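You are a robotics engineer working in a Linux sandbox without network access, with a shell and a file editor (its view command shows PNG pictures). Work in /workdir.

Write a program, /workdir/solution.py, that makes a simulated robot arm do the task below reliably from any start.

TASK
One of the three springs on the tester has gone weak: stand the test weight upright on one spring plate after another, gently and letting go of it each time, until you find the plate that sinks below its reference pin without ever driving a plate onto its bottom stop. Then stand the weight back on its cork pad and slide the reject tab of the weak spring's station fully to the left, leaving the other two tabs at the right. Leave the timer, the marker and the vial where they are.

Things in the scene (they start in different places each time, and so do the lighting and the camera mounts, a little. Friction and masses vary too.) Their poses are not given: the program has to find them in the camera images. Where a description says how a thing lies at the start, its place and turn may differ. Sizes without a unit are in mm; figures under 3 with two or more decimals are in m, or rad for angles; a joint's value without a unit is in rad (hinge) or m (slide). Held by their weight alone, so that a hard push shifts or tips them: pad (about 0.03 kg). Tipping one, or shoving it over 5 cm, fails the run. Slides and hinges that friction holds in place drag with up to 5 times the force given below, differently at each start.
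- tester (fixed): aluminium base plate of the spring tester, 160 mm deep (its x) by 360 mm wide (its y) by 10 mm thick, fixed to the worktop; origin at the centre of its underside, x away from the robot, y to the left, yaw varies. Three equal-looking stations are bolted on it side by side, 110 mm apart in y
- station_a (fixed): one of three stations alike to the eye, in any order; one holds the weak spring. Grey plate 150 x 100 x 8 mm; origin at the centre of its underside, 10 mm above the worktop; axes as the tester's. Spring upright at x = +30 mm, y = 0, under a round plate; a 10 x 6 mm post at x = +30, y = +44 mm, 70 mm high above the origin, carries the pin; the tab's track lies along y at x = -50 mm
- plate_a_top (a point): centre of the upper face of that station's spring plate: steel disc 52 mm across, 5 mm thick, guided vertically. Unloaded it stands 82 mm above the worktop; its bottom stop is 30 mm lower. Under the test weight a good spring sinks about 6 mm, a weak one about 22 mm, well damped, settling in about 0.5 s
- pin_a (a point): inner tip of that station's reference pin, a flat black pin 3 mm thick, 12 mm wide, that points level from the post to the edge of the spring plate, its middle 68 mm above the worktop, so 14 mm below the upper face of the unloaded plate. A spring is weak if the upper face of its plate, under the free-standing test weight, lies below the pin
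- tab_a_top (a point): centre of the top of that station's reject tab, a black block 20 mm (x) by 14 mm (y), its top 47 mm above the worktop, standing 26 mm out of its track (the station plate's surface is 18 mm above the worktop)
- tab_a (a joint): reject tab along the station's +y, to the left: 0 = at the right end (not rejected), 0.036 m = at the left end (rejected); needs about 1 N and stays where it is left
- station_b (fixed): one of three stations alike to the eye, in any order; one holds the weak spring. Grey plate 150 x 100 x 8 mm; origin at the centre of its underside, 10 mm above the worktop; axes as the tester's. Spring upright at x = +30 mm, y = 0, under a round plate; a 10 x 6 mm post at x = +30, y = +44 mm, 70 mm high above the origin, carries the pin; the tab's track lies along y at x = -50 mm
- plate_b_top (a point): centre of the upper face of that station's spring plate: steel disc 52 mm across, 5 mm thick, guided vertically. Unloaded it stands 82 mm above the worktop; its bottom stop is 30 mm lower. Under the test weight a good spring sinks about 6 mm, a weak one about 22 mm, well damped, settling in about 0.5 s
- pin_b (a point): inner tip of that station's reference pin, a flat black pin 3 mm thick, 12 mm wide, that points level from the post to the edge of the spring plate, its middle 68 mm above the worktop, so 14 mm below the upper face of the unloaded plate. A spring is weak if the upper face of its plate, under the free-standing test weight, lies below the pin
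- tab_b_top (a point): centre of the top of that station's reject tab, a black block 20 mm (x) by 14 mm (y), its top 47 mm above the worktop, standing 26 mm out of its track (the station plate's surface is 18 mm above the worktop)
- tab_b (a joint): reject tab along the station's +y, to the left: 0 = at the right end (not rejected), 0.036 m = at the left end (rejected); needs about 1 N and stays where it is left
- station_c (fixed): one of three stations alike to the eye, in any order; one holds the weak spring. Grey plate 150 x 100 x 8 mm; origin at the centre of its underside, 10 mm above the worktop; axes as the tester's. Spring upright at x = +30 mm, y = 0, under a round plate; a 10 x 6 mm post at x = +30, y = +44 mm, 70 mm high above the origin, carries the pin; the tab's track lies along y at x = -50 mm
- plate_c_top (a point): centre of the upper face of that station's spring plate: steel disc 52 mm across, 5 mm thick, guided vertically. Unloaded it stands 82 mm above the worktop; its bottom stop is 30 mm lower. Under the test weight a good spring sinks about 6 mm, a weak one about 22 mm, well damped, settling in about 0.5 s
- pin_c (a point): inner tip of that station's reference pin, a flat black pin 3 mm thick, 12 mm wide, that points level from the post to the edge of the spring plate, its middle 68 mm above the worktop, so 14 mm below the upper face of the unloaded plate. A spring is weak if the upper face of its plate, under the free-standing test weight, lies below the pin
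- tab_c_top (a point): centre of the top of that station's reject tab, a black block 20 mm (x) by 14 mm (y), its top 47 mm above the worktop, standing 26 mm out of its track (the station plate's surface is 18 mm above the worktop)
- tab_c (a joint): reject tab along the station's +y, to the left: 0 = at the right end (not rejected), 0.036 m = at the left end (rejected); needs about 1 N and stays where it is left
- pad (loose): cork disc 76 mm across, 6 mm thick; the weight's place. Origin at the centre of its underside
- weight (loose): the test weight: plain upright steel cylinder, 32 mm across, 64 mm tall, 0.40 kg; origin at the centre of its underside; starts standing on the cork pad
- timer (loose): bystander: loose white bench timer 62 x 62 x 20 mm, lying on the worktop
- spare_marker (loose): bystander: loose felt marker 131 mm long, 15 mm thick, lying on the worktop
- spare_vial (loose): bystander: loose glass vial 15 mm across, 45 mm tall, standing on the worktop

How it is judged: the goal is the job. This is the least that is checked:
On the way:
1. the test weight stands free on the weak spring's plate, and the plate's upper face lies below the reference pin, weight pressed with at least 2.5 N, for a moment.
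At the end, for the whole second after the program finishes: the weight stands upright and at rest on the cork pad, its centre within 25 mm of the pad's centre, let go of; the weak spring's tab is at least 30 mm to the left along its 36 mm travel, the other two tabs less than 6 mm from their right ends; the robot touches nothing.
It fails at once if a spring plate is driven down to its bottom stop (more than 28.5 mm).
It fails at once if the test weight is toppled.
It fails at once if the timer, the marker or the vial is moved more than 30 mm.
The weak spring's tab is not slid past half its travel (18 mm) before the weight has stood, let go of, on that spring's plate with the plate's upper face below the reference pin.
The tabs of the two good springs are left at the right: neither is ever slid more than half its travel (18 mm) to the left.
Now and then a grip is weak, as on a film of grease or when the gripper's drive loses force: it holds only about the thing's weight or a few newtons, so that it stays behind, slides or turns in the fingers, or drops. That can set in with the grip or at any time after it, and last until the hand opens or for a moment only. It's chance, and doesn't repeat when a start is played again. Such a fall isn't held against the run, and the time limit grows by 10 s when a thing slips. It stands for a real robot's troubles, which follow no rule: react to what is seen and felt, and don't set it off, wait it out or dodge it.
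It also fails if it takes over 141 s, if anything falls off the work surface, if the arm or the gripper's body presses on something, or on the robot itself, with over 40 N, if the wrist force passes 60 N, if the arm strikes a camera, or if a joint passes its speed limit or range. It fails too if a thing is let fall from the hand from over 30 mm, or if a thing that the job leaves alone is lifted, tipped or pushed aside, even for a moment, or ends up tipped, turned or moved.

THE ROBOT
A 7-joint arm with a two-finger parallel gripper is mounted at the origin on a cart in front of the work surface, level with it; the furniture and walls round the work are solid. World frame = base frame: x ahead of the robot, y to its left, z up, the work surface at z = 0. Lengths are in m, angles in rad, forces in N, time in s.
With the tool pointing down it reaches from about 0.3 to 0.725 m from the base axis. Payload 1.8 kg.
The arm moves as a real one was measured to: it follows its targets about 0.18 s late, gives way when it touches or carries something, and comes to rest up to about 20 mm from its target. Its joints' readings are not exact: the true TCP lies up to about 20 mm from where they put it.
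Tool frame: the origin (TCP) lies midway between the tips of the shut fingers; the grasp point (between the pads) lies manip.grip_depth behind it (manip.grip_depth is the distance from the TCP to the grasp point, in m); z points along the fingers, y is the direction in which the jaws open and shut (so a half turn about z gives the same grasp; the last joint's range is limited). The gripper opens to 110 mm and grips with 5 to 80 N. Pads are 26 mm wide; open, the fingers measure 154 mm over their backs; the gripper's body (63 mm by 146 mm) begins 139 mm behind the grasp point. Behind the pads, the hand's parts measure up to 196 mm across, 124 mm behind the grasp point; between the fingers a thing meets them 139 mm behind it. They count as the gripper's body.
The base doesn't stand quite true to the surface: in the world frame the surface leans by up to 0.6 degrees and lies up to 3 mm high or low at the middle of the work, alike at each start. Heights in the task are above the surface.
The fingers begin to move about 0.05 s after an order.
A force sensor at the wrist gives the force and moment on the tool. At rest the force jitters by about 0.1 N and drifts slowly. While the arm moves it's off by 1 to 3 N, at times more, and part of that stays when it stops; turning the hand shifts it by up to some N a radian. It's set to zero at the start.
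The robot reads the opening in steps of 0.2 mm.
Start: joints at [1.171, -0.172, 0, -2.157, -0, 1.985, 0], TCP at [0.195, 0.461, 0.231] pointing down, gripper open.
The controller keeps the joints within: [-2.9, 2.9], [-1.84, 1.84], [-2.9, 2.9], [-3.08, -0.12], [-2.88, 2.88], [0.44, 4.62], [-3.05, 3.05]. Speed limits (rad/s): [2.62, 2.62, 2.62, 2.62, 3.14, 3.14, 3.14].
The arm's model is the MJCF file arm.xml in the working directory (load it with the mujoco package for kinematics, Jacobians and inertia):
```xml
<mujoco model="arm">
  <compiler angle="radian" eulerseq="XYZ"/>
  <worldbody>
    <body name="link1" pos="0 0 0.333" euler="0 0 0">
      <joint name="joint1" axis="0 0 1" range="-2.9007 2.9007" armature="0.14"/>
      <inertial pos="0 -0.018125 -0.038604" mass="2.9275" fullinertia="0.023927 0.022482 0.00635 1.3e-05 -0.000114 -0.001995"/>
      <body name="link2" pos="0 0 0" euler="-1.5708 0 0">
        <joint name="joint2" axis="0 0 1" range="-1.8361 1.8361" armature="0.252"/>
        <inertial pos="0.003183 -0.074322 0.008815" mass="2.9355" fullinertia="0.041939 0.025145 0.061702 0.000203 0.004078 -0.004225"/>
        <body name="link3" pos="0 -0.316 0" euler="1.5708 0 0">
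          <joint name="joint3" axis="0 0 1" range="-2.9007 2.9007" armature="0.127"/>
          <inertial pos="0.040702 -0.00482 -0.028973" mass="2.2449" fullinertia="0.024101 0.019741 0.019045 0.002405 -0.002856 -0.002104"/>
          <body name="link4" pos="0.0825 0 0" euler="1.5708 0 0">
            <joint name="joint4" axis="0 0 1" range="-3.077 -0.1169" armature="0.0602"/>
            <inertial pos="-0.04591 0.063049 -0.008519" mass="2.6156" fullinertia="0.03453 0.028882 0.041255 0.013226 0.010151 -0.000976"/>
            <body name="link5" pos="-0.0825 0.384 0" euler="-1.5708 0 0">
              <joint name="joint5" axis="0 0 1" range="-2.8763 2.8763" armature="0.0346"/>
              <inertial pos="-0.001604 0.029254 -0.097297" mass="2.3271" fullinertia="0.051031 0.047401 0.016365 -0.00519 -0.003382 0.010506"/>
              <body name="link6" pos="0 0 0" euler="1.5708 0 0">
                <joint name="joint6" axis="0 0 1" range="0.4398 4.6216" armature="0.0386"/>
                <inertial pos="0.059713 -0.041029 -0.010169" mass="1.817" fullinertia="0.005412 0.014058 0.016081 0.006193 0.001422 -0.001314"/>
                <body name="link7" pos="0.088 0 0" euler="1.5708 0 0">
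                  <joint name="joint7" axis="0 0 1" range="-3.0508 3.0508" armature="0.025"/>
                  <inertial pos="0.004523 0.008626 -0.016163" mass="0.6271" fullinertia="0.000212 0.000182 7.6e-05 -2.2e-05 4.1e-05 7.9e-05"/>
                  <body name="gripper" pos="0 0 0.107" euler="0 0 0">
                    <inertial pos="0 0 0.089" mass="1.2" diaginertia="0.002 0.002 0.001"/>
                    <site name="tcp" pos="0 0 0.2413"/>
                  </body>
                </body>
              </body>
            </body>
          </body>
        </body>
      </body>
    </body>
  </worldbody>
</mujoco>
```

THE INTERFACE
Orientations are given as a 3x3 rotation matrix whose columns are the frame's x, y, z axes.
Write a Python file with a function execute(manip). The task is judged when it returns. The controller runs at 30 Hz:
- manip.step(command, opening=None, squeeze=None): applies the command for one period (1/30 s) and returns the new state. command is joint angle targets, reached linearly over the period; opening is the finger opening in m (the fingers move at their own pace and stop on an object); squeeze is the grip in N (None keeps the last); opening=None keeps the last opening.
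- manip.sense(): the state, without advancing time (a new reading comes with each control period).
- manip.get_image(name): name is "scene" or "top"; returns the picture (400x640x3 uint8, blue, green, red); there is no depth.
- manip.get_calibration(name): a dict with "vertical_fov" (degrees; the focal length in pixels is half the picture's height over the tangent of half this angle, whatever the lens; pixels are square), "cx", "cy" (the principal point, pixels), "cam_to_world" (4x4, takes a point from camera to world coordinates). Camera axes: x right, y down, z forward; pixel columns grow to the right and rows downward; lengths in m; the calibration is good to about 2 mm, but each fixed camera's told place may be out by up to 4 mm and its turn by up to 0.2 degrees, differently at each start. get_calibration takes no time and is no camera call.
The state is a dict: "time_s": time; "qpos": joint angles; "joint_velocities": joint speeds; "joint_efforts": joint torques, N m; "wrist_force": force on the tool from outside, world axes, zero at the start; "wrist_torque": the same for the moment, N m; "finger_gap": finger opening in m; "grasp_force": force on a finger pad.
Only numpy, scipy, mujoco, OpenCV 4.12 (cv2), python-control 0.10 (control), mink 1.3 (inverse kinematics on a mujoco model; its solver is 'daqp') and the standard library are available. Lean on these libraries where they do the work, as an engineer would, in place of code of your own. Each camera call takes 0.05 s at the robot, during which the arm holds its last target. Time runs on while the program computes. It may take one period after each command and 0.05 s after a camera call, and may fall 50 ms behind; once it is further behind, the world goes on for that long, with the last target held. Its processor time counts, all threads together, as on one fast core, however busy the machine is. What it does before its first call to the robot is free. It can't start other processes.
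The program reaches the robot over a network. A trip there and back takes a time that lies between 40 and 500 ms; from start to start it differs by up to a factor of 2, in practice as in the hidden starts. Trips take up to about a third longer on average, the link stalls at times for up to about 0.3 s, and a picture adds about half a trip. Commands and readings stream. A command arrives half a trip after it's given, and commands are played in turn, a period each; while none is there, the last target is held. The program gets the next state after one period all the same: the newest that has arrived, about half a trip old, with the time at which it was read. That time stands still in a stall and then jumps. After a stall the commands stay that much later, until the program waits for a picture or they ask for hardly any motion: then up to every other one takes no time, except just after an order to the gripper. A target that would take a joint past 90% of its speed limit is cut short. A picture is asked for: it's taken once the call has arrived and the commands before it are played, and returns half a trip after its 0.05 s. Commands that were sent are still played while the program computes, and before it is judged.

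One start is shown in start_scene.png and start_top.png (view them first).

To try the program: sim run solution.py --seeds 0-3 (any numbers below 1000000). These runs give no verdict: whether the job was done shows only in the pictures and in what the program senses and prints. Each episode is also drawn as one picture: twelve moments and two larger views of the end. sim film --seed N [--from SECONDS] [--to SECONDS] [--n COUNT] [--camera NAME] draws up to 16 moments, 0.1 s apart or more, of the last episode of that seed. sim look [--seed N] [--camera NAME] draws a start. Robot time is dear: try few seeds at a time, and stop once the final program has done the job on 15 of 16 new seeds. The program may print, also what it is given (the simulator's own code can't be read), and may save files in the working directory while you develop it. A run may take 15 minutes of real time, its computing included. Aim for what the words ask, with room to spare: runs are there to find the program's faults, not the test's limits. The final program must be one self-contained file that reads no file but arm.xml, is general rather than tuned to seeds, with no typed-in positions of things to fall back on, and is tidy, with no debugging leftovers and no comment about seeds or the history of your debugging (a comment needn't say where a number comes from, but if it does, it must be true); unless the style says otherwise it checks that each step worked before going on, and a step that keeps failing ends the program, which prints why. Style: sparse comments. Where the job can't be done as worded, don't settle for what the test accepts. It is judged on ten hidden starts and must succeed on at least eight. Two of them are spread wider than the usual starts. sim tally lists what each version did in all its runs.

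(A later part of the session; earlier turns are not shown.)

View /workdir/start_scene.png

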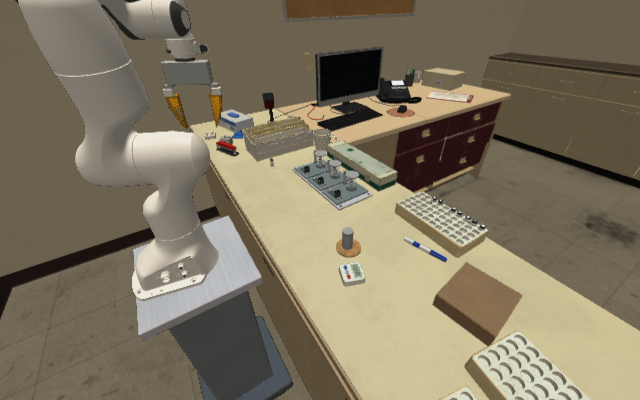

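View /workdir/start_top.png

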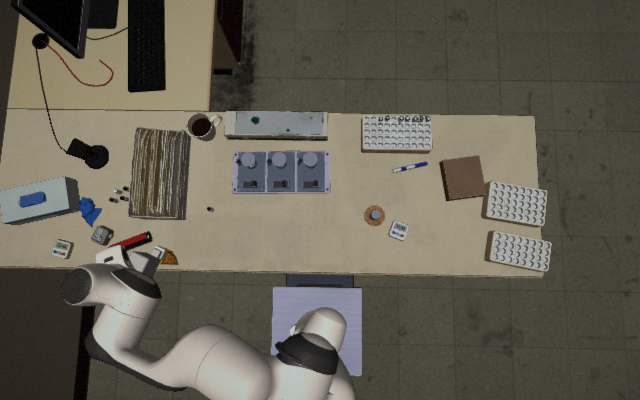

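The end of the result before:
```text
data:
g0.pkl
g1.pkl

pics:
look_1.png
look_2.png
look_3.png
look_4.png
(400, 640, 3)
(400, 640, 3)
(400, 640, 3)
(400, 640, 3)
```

```bash
cd /workdir; cat > z.py <<'E'
import pickle,cv2,numpy as np
rows=[]
for g in (0,1):
    d=pickle.load(open(f'data/g{g}.pkl','rb'))
    s=d['scene'][0];t=d['top'][0]
    print(np.std(d['top'][0].astype(float)-d['top'][1]),np.std(d['scene'][0].astype(float)-d['scene'][1]))
    a=cv2.resize(s[145:285,245:415],None,fx=5,fy=5,interpolation=cv2.INTER_CUBIC)
    b=cv2.resize(t[130:270,215:415],None,fx=5,fy=5,interpolation=cv2.INTER_CUBIC)
    rows.append(np.hstack([a,b]))
cv2.imwrite('z.png',np.vstack(rows))
E
python z.py
```

View /workdir/z.png

```text
2.916878815182581 0.7723113420637663
2.933620773981119 0.8224097136956262
```

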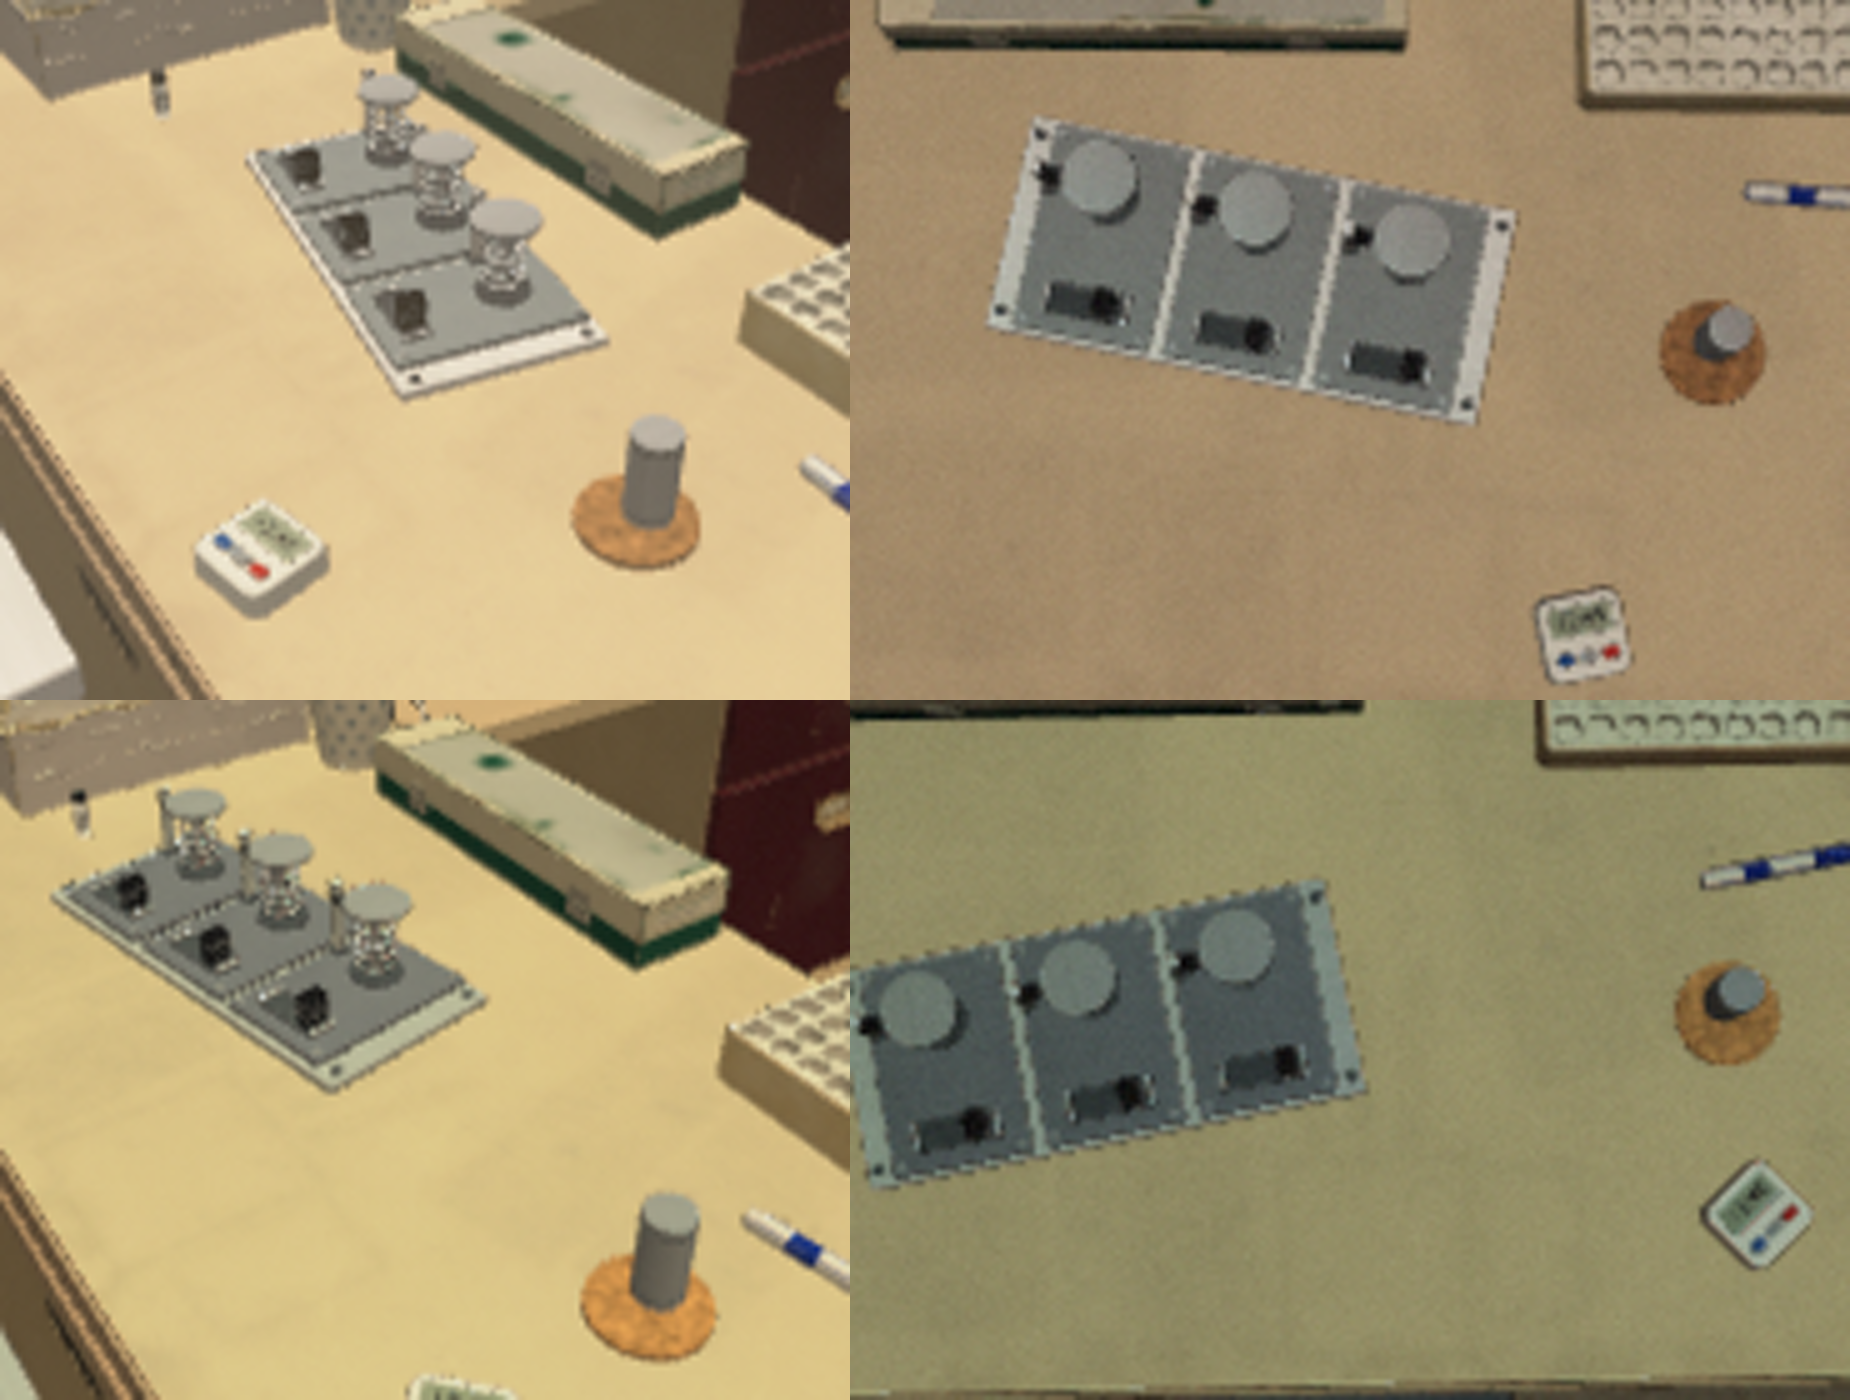

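```bash
cd /workdir; cat > kin.py <<'E'
import numpy as np, mujoco
from scipy.spatial.transform import Rotation as Rot
M=mujoco.MjModel.from_xml_path('arm.xml'); D=mujoco.MjData(M)
def fk(q):
    D.qpos[:]=q; mujoco.mj_kinematics(M,D); mujoco.mj_comPos(M,D)
    return D.site_xpos[0].copy(), D.site_xmat[0].reshape(3,3).copy()
def jac(q):
    fk(q); J=np.zeros((6,7)); mujoco.mj_jacSite(M,D,J[:3],J[3:],0); return J
def ik(p,R,q):
    q=q.copy()
    for _ in range(30):
        a,B=fk(q); e=np.r_[p-a,Rot.from_matrix(R@B.T).as_rotvec()]
        J=jac(q); J[:,2]=0
        q+=J.T@np.linalg.solve(J@J.T+1e-5*np.eye(6),e)
        if np.abs(e).max()<1e-5: break
    return q
def down(yaw):  # yaw = direction of jaw axis
    y=np.array([np.cos(yaw),np.sin(yaw),0]); z=np.array([0,0,-1.]); return np.c_[np.cross(y,z),y,z]
E
python -c "
from kin import *
q=np.array([1.171, -0.172, 0, -2.157, -0, 1.985, 0]);print(fk(q))
for p in ([.5,-.25,.1],[.55,.2,.1]):
  for y in (0,-1.57):print(ik(np.array(p),down(y),np.array([0,0,0,-2.1,0,2,0.])).round(2))
"
cat > ex1.py <<'E'
import sys; sys.path.insert(0,'/workdir')
from kin import *
import pickle,os
def execute(m):
    log=[];shots=[]
    cal={n:m.get_calibration(n) for n in('scene','top')}
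    def shot(tag):
        shots.append(dict(tag=tag,scene=m.get_image('scene'),top=m.get_image('top'),s=m.sense()))
    shot('start')
    st=dict(q=m.sense()['qpos'].copy())
    def step(q,**k):
        s=m.step(q,**k); log.append((q.copy(),s)); st['q']=q; return s
    def move(p,R,T,hold=1.2,**k):
        p0,R0=fk(st['q']); rv=Rot.from_matrix(R@R0.T).as_rotvec(); n=int(T*30)
        for i in range(1,n+1):
            u=i/n;u=u*u*(3-2*u)
            step(ik(p0+u*(np.array(p)-p0),Rot.from_rotvec(u*rv).as_matrix()@R0,st['q']),**k)
        for i in range(int(hold*30)): step(st['q'])
    move([.45,.25,.22],down(0),2); shot('a')
    move([.55,.15,.15],down(0),1.2,opening=.06); shot('b')
    move([.5,-.25,.15],down(0),2.5); shot('c')
    move([.5,-.25,.11],down(0),3); 
    move([.5,-.25,.15],down(0),3);
    move([.51,-.25,.15],down(0),1);
    move([.51,-.24,.15],down(0),1);
    move([.35,-.40,.25],down(-.6),2,opening=.11); shot('d')
    move([.35,-.40,.25],down(-.6),.1,opening=.0); shot('e')
    move([.35,-.40,.25],down(-2.1),2,opening=.05); shot('f')
    move([.55,-.2,.2],Rot.from_rotvec([0,-.8,0]).as_matrix()@down(-1.57),2.5,opening=.08); shot('g')
    pickle.dump(dict(cal=cal,log=log,shots=shots),open('data/e%d.pkl'%len(os.listdir('data')),'wb'))
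E
sim run ex1.py --seeds 2-3; ls data
```

```text
(array([0.19458356, 0.46050667, 0.23113589]), array([[ 3.89229581e-01,  9.21140778e-01, -6.66722596e-06],
       [ 9.21140778e-01, -3.89229581e-01,  2.81724743e-06],
       [-6.83230175e-14, -7.23800975e-06, -1.00000000e+00]]))
[-0.46  0.14  0.   -2.14 -0.    2.28 -2.03]
[-0.46  0.14  0.   -2.14 -0.    2.28 -0.46]
[ 0.35  0.21  0.   -2.04 -0.    2.25 -1.22]
[ 0.35  0.21  0.   -2.04 -0.    2.25  0.35]
seed 2: ran (42.27 s)
  peaks (forces smoothed over 0.04 s; joint_speed as a share of its limit): {'wrist_N': 1.26, 'joint_speed': 0.41}
seed 3: ran (43.12 s)
  peaks (forces smoothed over 0.04 s; joint_speed as a share of its limit): {'wrist_N': 1.09, 'joint_speed': 0.41}
seed 2 drawn, picture: /workdir/pics/film_4_2.png
seed 3 drawn, picture: /workdir/pics/film_4_3.png
2 run
e2.pkl
e3.pkl
g0.pkl
g1.pkl
```

```bash
cd /workdir; cat > an.py <<'E'
import pickle,cv2,sys
from kin import *
def proj(c,P):
    T=c['cam_to_world'];f=200/np.tan(np.radians(c['vertical_fov']/2))
    X=(np.asarray(P)-T[:3,3])@T[:3,:3]; return X[...,:2]/X[...,2:]*f+[c['cx'],c['cy']]
if __name__=='__main__':
  for g in (2,3):
    d=pickle.load(open(f'data/e{g}.pkl','rb'));rows=[[],[]]
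    for sh in d['shots']:
        p,R=fk(sh['s']['qpos'])
        for k,n in enumerate(('scene','top')):
            uv=proj(d['cal'][n],p-R[:,2]*.05); S=4;h=56
            im=cv2.warpAffine(sh[n],np.array([[S,0,(h-uv[0])*S],[0,S,(h-uv[1])*S]]),(2*h*S,2*h*S),flags=cv2.INTER_CUBIC)
            for sg in(-1,1):
              for b in (0,.1):
                w=(proj(d['cal'][n],p+sg*R[:,1]*sh['s']['finger_gap']/2-b*R[:,2])-uv+h)*S
                cv2.circle(im,tuple(w.round().astype(int)),3,(255,0,0),-1)
            rows[k].append(im)
    cv2.imwrite(f'z{g}.png',np.vstack([np.hstack(r[i:i+4]) for i in(0,4) for r in rows]))
E
python an.py; python -c "import matplotlib; print(1)"
```

View /workdir/z2.png

View /workdir/z3.png

```text
1
```

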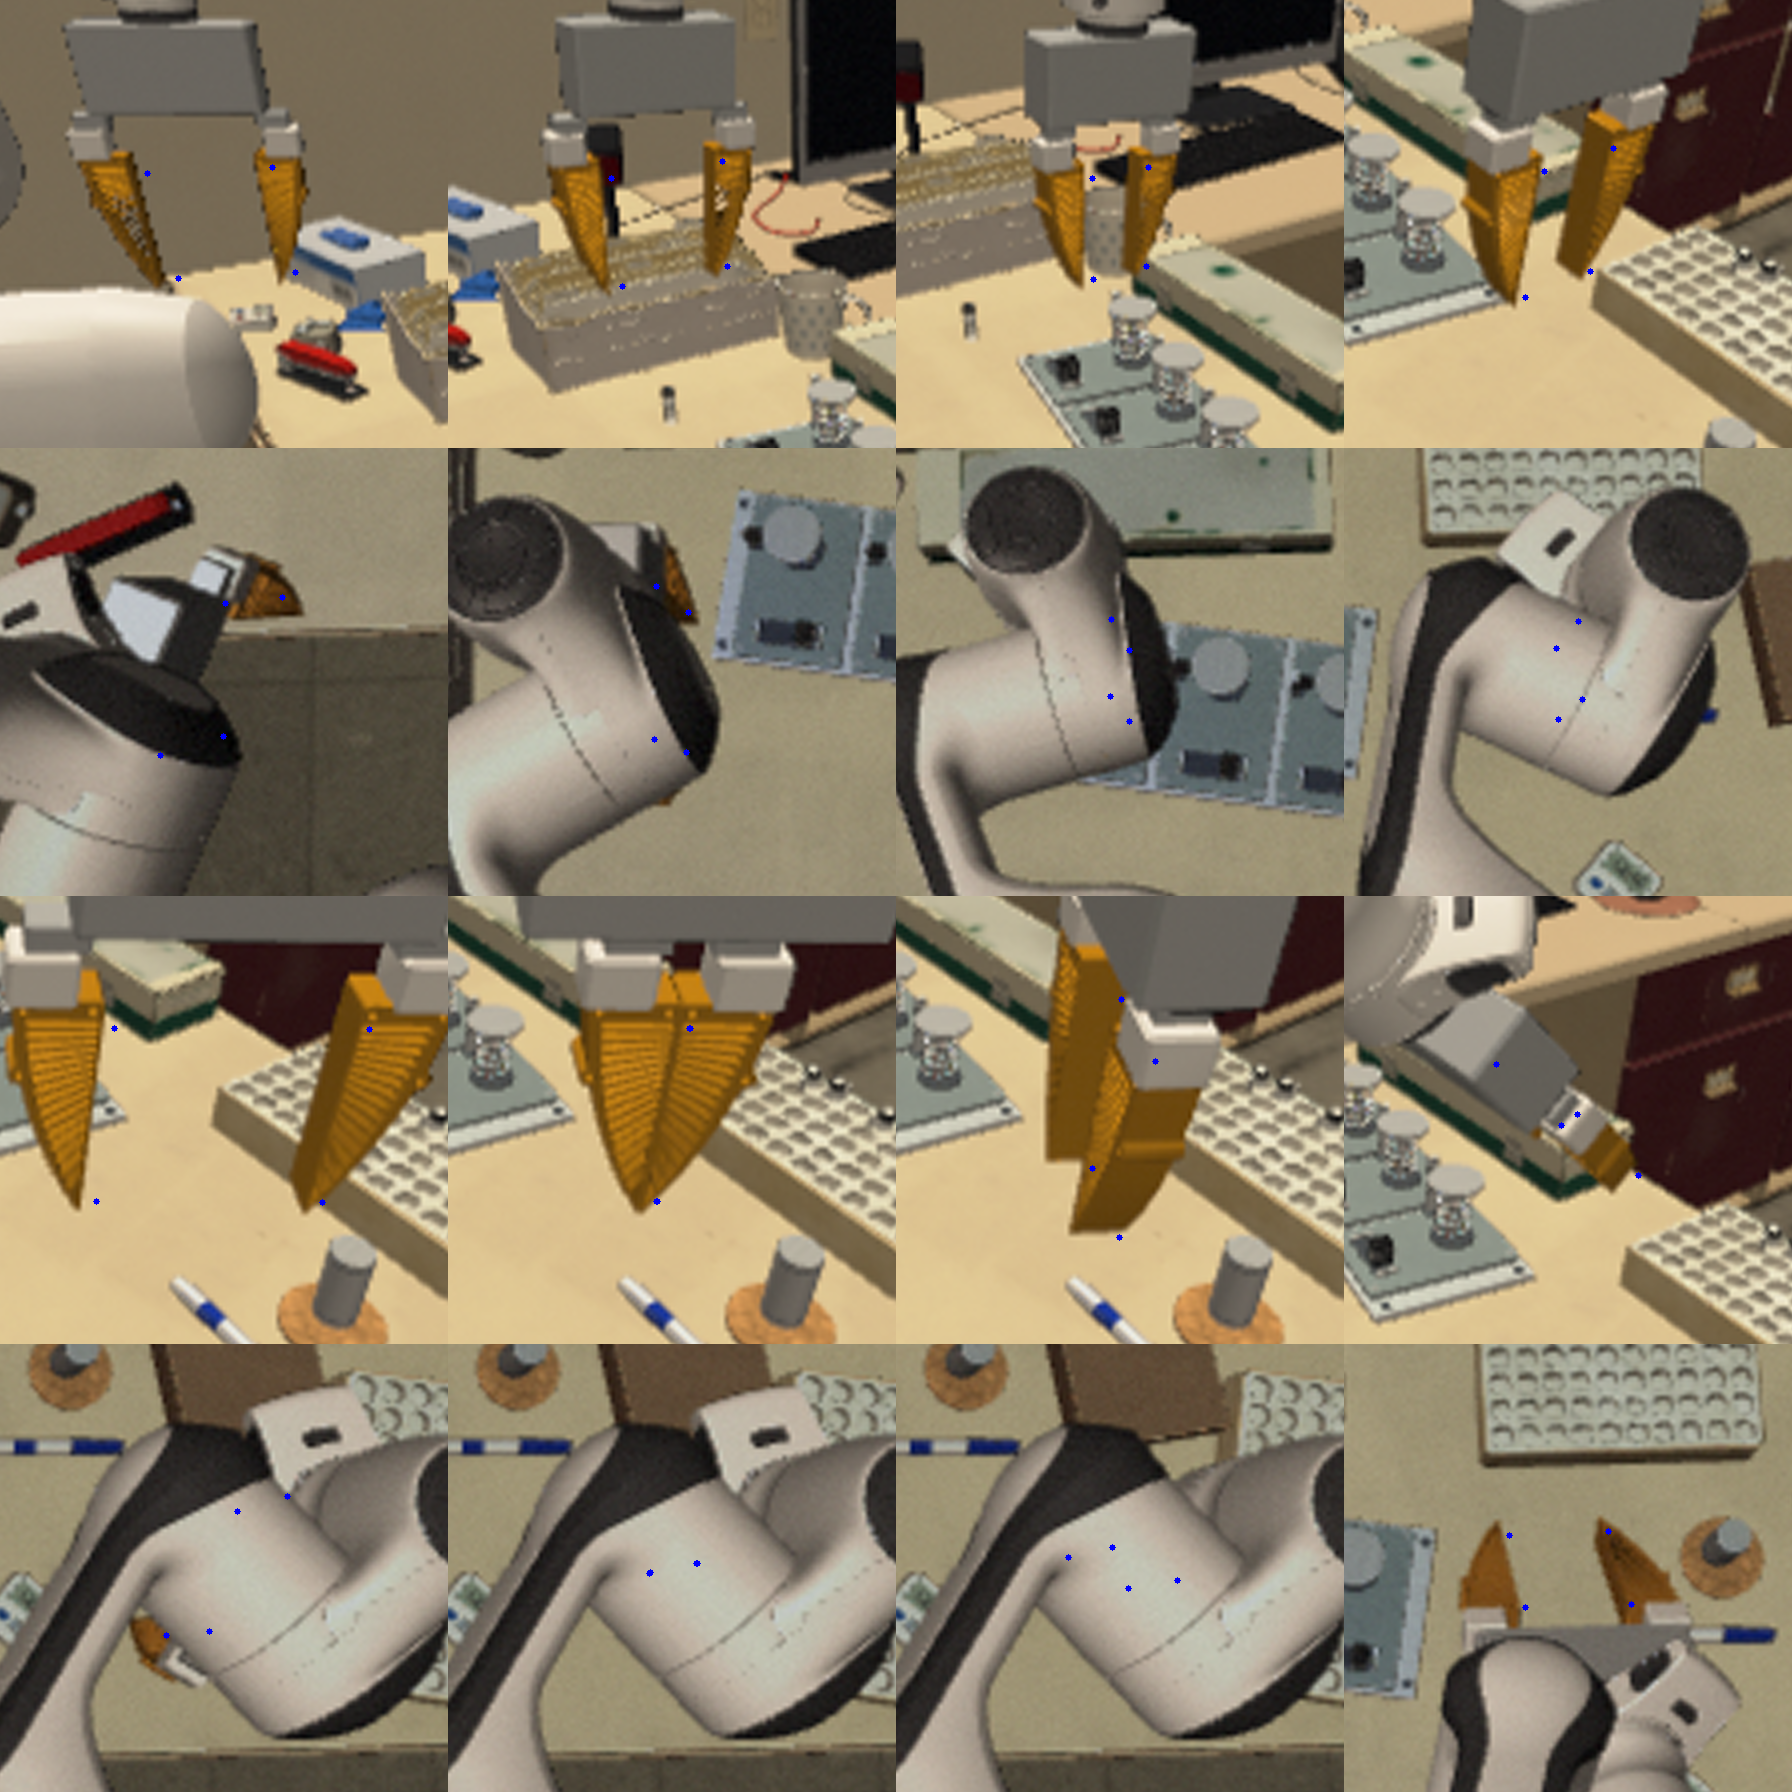

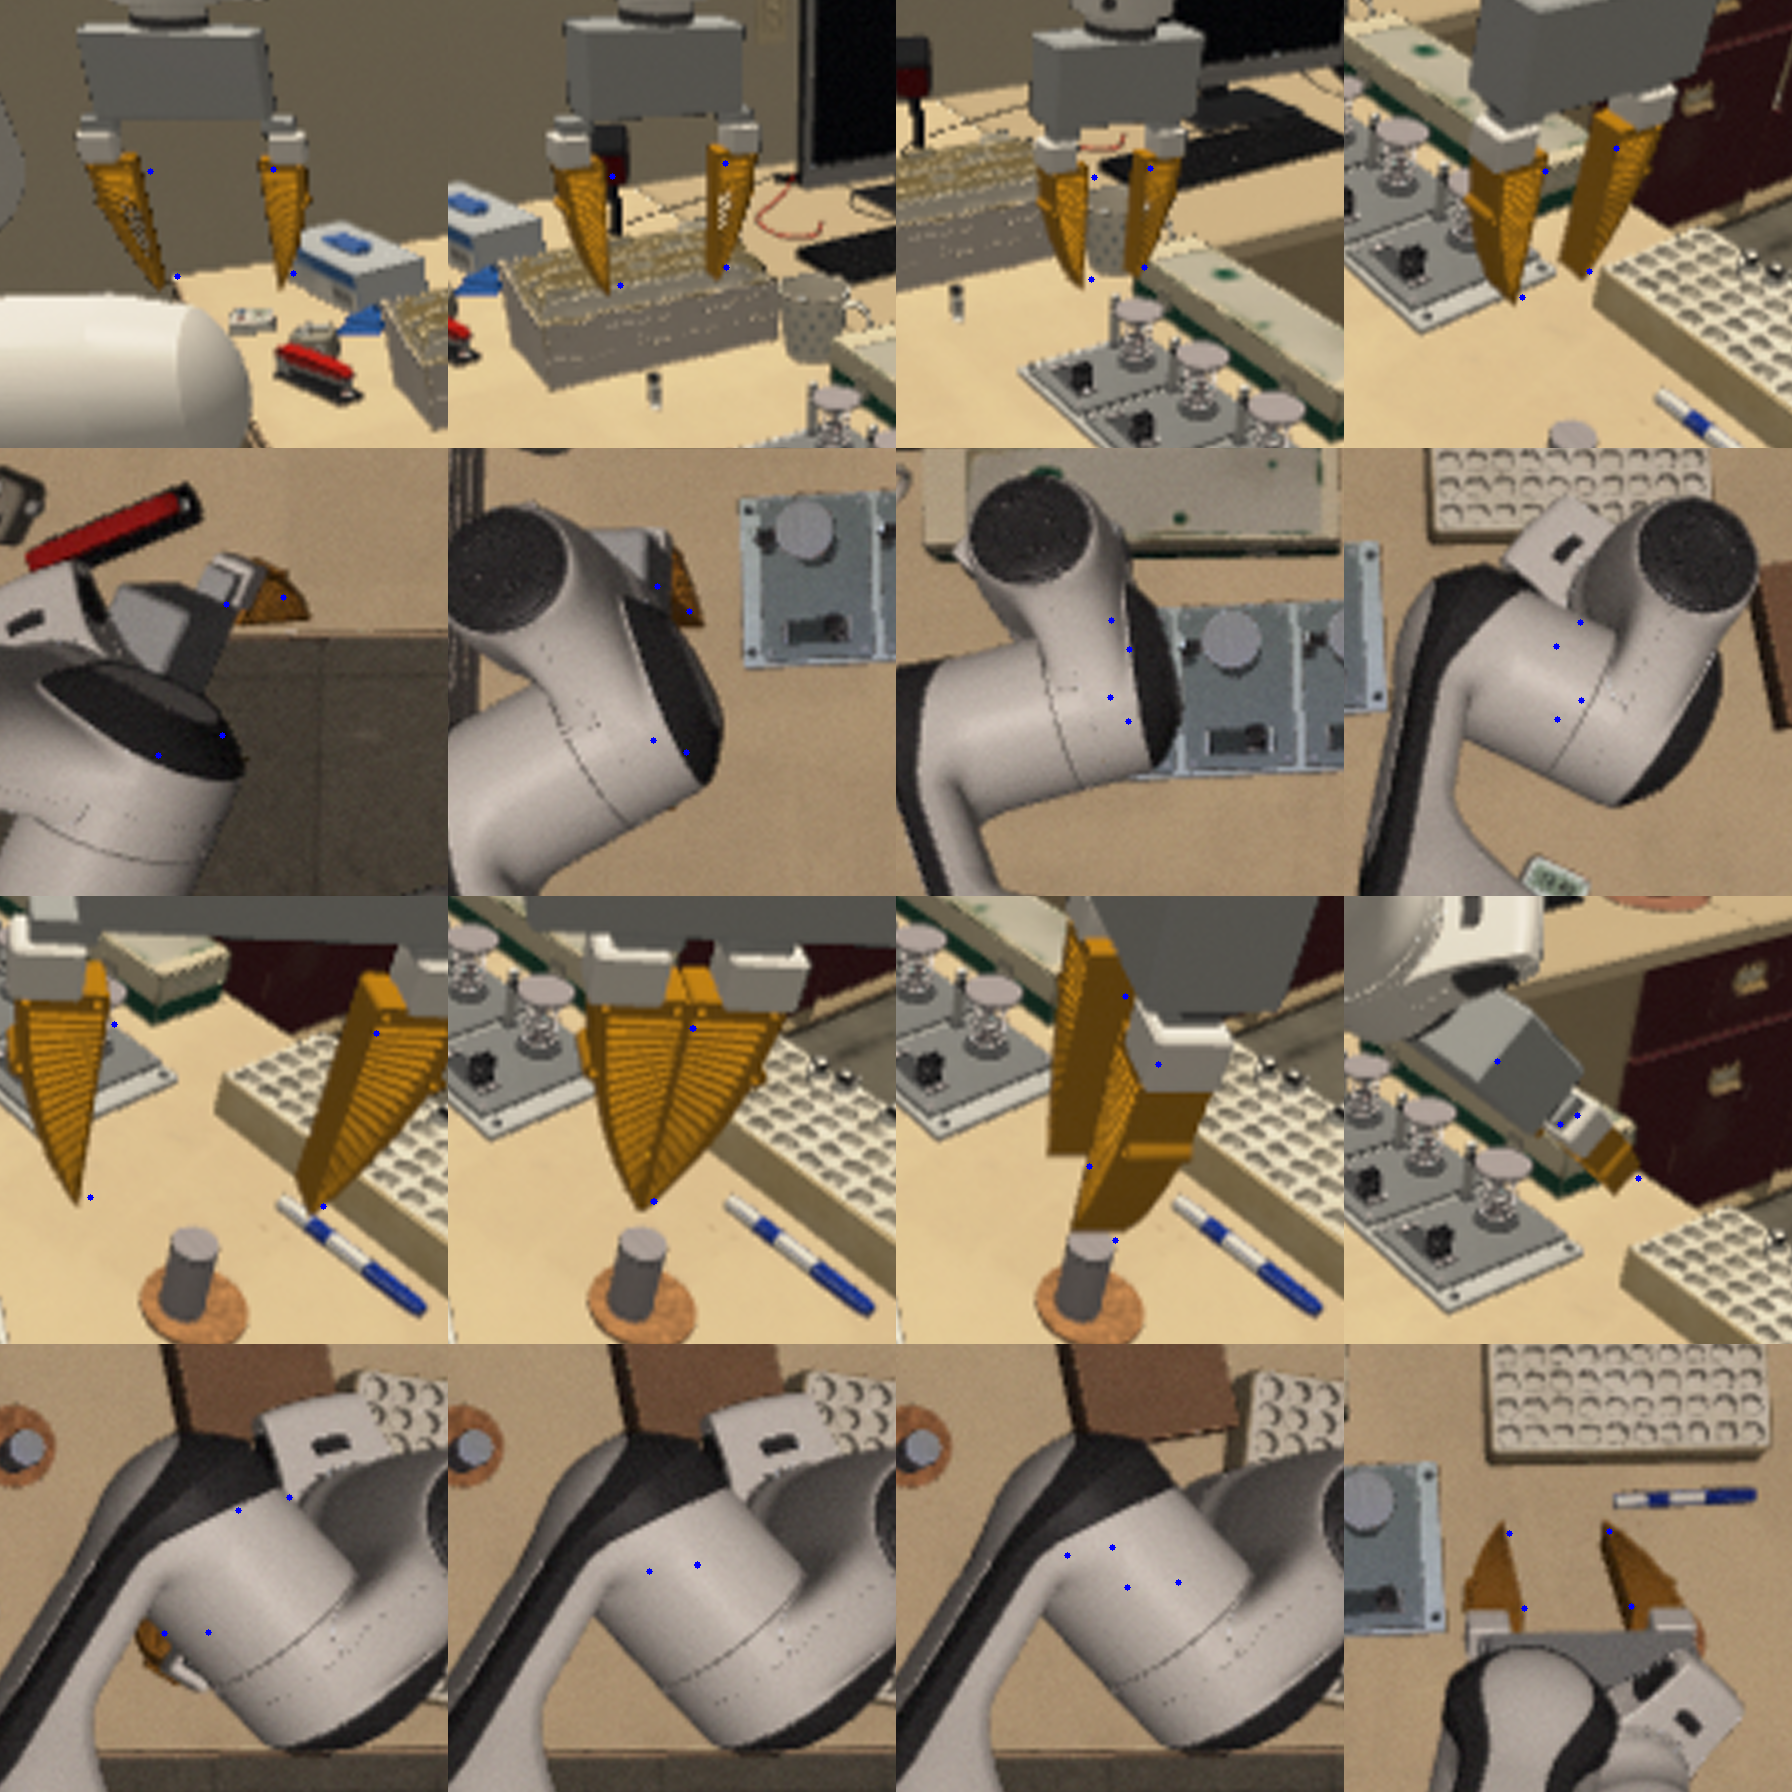

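```bash
cd /workdir; cat > pl.py <<'E'
import pickle,matplotlib;matplotlib.use('Agg');import matplotlib.pyplot as P
from kin import *
f,a=P.subplots(5,2,figsize=(20,16))
for k,g in enumerate((2,3)):
    L=pickle.load(open(f'data/e{g}.pkl','rb'))['log']
    c=np.array([fk(q)[0] for q,s in L]);p=np.array([fk(s['qpos'])[0] for q,s in L]);t=np.arange(len(L))/30
    a[0,k].plot(t,c,':');a[0,k].set_prop_cycle(None);a[0,k].plot(t,p)
    a[1,k].plot(t,(p-c)*1e3);a[1,k].set_ylim(-25,25)
    a[2,k].plot(t,[s['qpos']-q for q,s in L]);a[2,k].set_ylim(-.04,.04);a[2,k].legend('1234567')
    a[3,k].plot(t,[s['wrist_force'] for q,s in L])
    a[4,k].plot(t,[s['finger_gap'] for q,s in L]);a[4,k].plot(t[1:],np.clip(np.diff([s['time_s'] for q,s in L]),0,.2))
for x in a.ravel():x.grid()
P.tight_layout();P.savefig('z.png',dpi=90)
E
python pl.py
```

View /workdir/z.png

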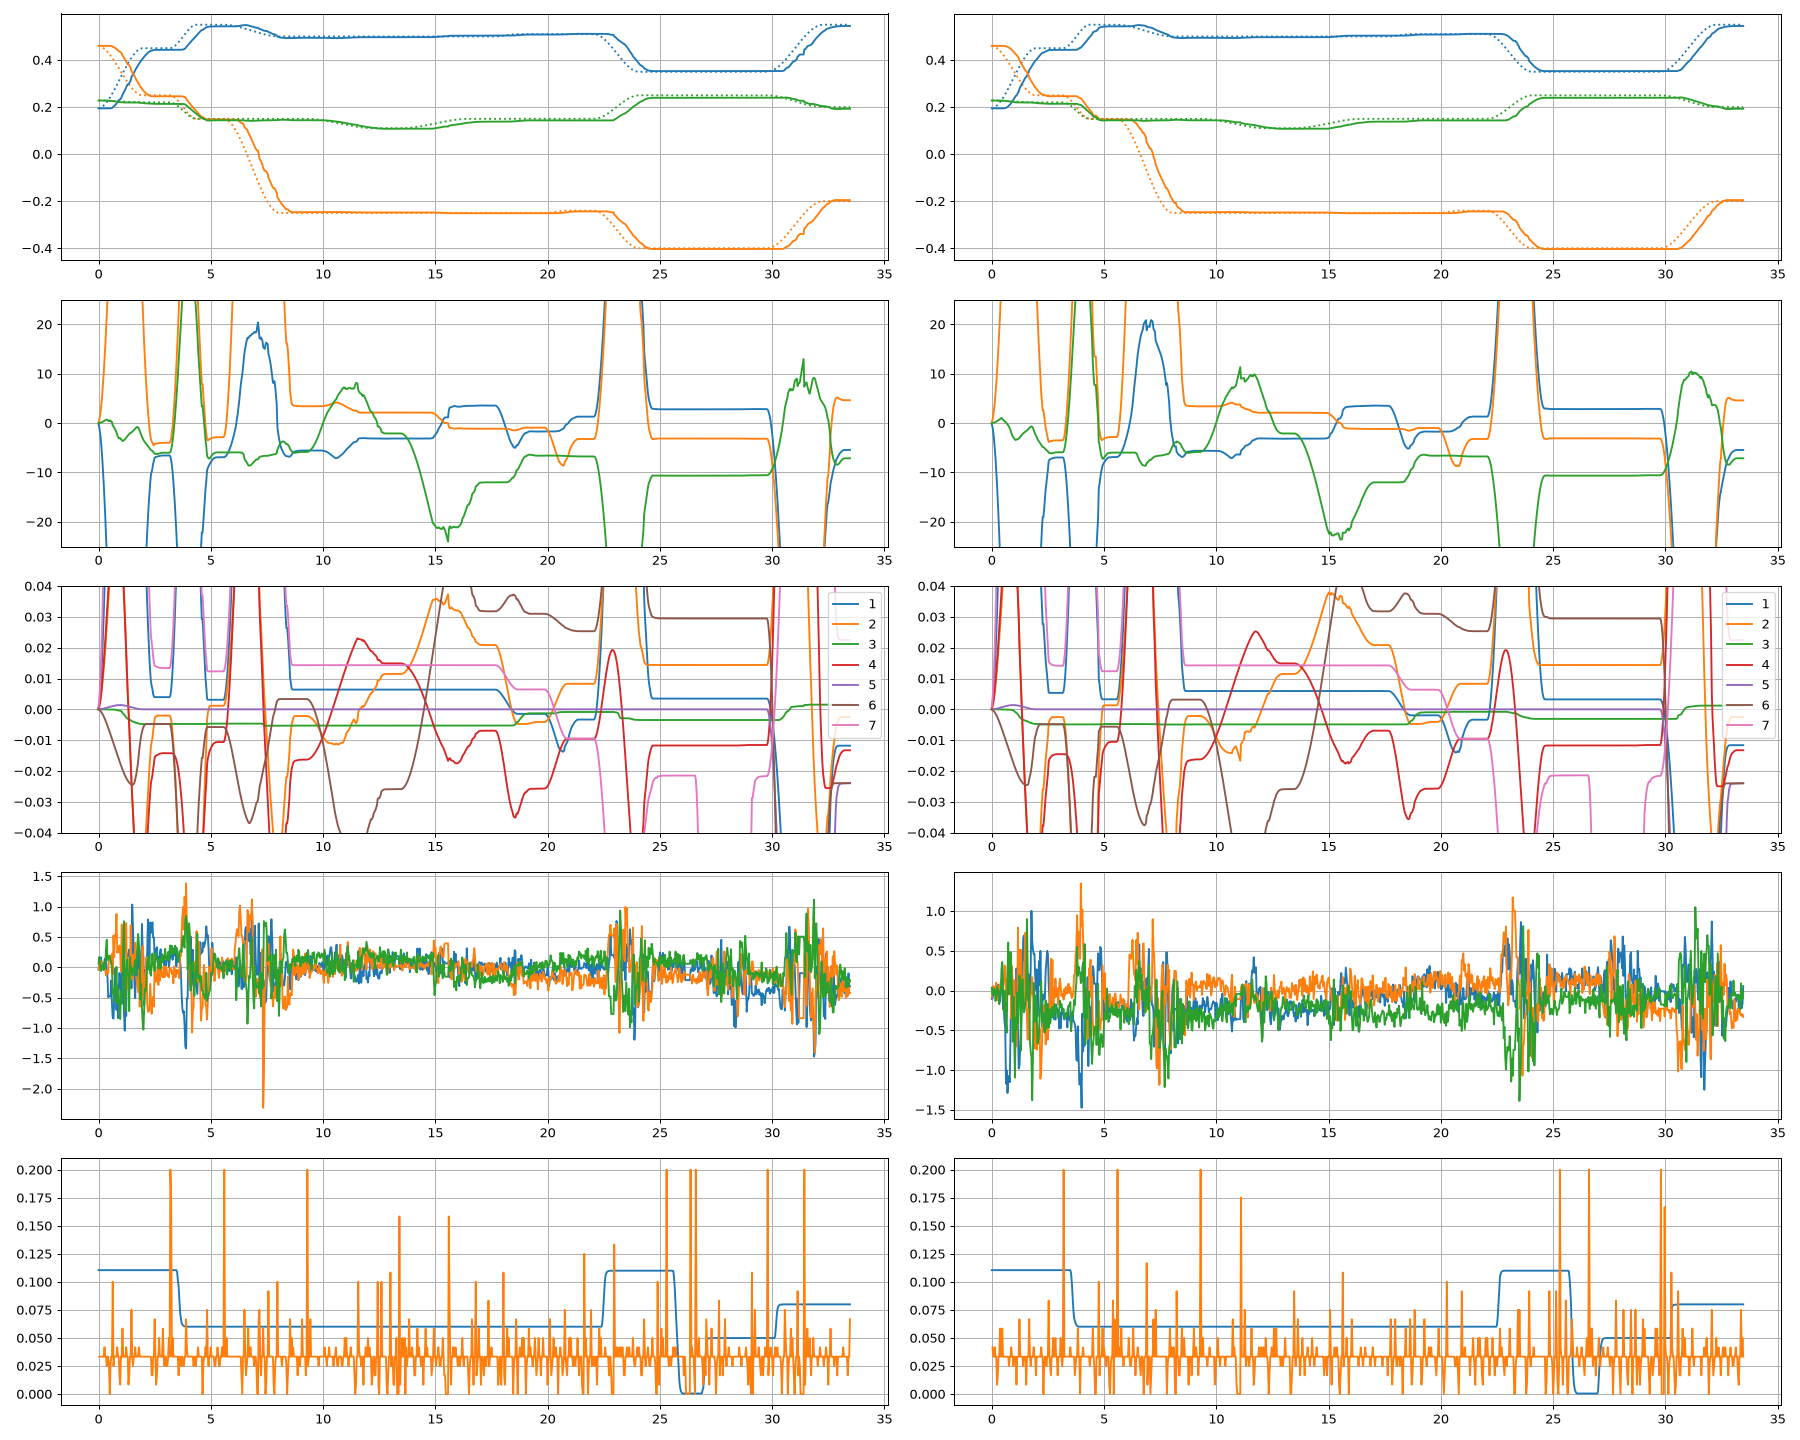

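```bash
cd /workdir; cat > id.py <<'E'
import pickle,matplotlib;matplotlib.use('Agg');import matplotlib.pyplot as P
from kin import *
L=pickle.load(open(f'data/e2.pkl','rb'))['log']
def grav(q):
    D.qpos[:]=q;D.qvel[:]=0;mujoco.mj_forward(M,D);return D.qfrc_bias.copy()
q=np.array([s['qpos'] for c,s in L]);c=np.array([c for c,s in L]);v=np.array([s['joint_velocities'] for c,s in L])
tau=np.array([s['joint_efforts']-grav(s['qpos']) for c,s in L]);t=np.arange(len(L))/30
f,a=P.subplots(7,1,figsize=(20,18))
Kq=np.diag([40,30,50,25,35,25,10.]);Kx=np.diag([750,750,750,15,15,15.])
d=8
e=np.vstack([np.zeros((d,7)),c[:-d]-q[d:]])
u=np.array([(Kq+jac(x).T@Kx@jac(x))@y for x,y in zip(q,e)])
Dq=np.diag([4,6,5,5,3,2,1.]);Dx=np.diag([37,37,37,2,2,2.])
u2=u-np.array([(Dq+jac(x).T@Dx@jac(x))@y for x,y in zip(q,v)])
for j in range(7):
    a[j].plot(t,tau[:,j],label='tau');a[j].plot(t,u[:,j],label='Ke');a[j].plot(t,u2[:,j],label='Ke-Dv');a[j].plot(t,np.clip(v[:,j]*30,-2,2),'k:');a[j].set_ylim(-5,5);a[j].grid()
a[0].legend();P.tight_layout();P.savefig('z.png',dpi=90)
E
python id.py
```

View /workdir/z.png

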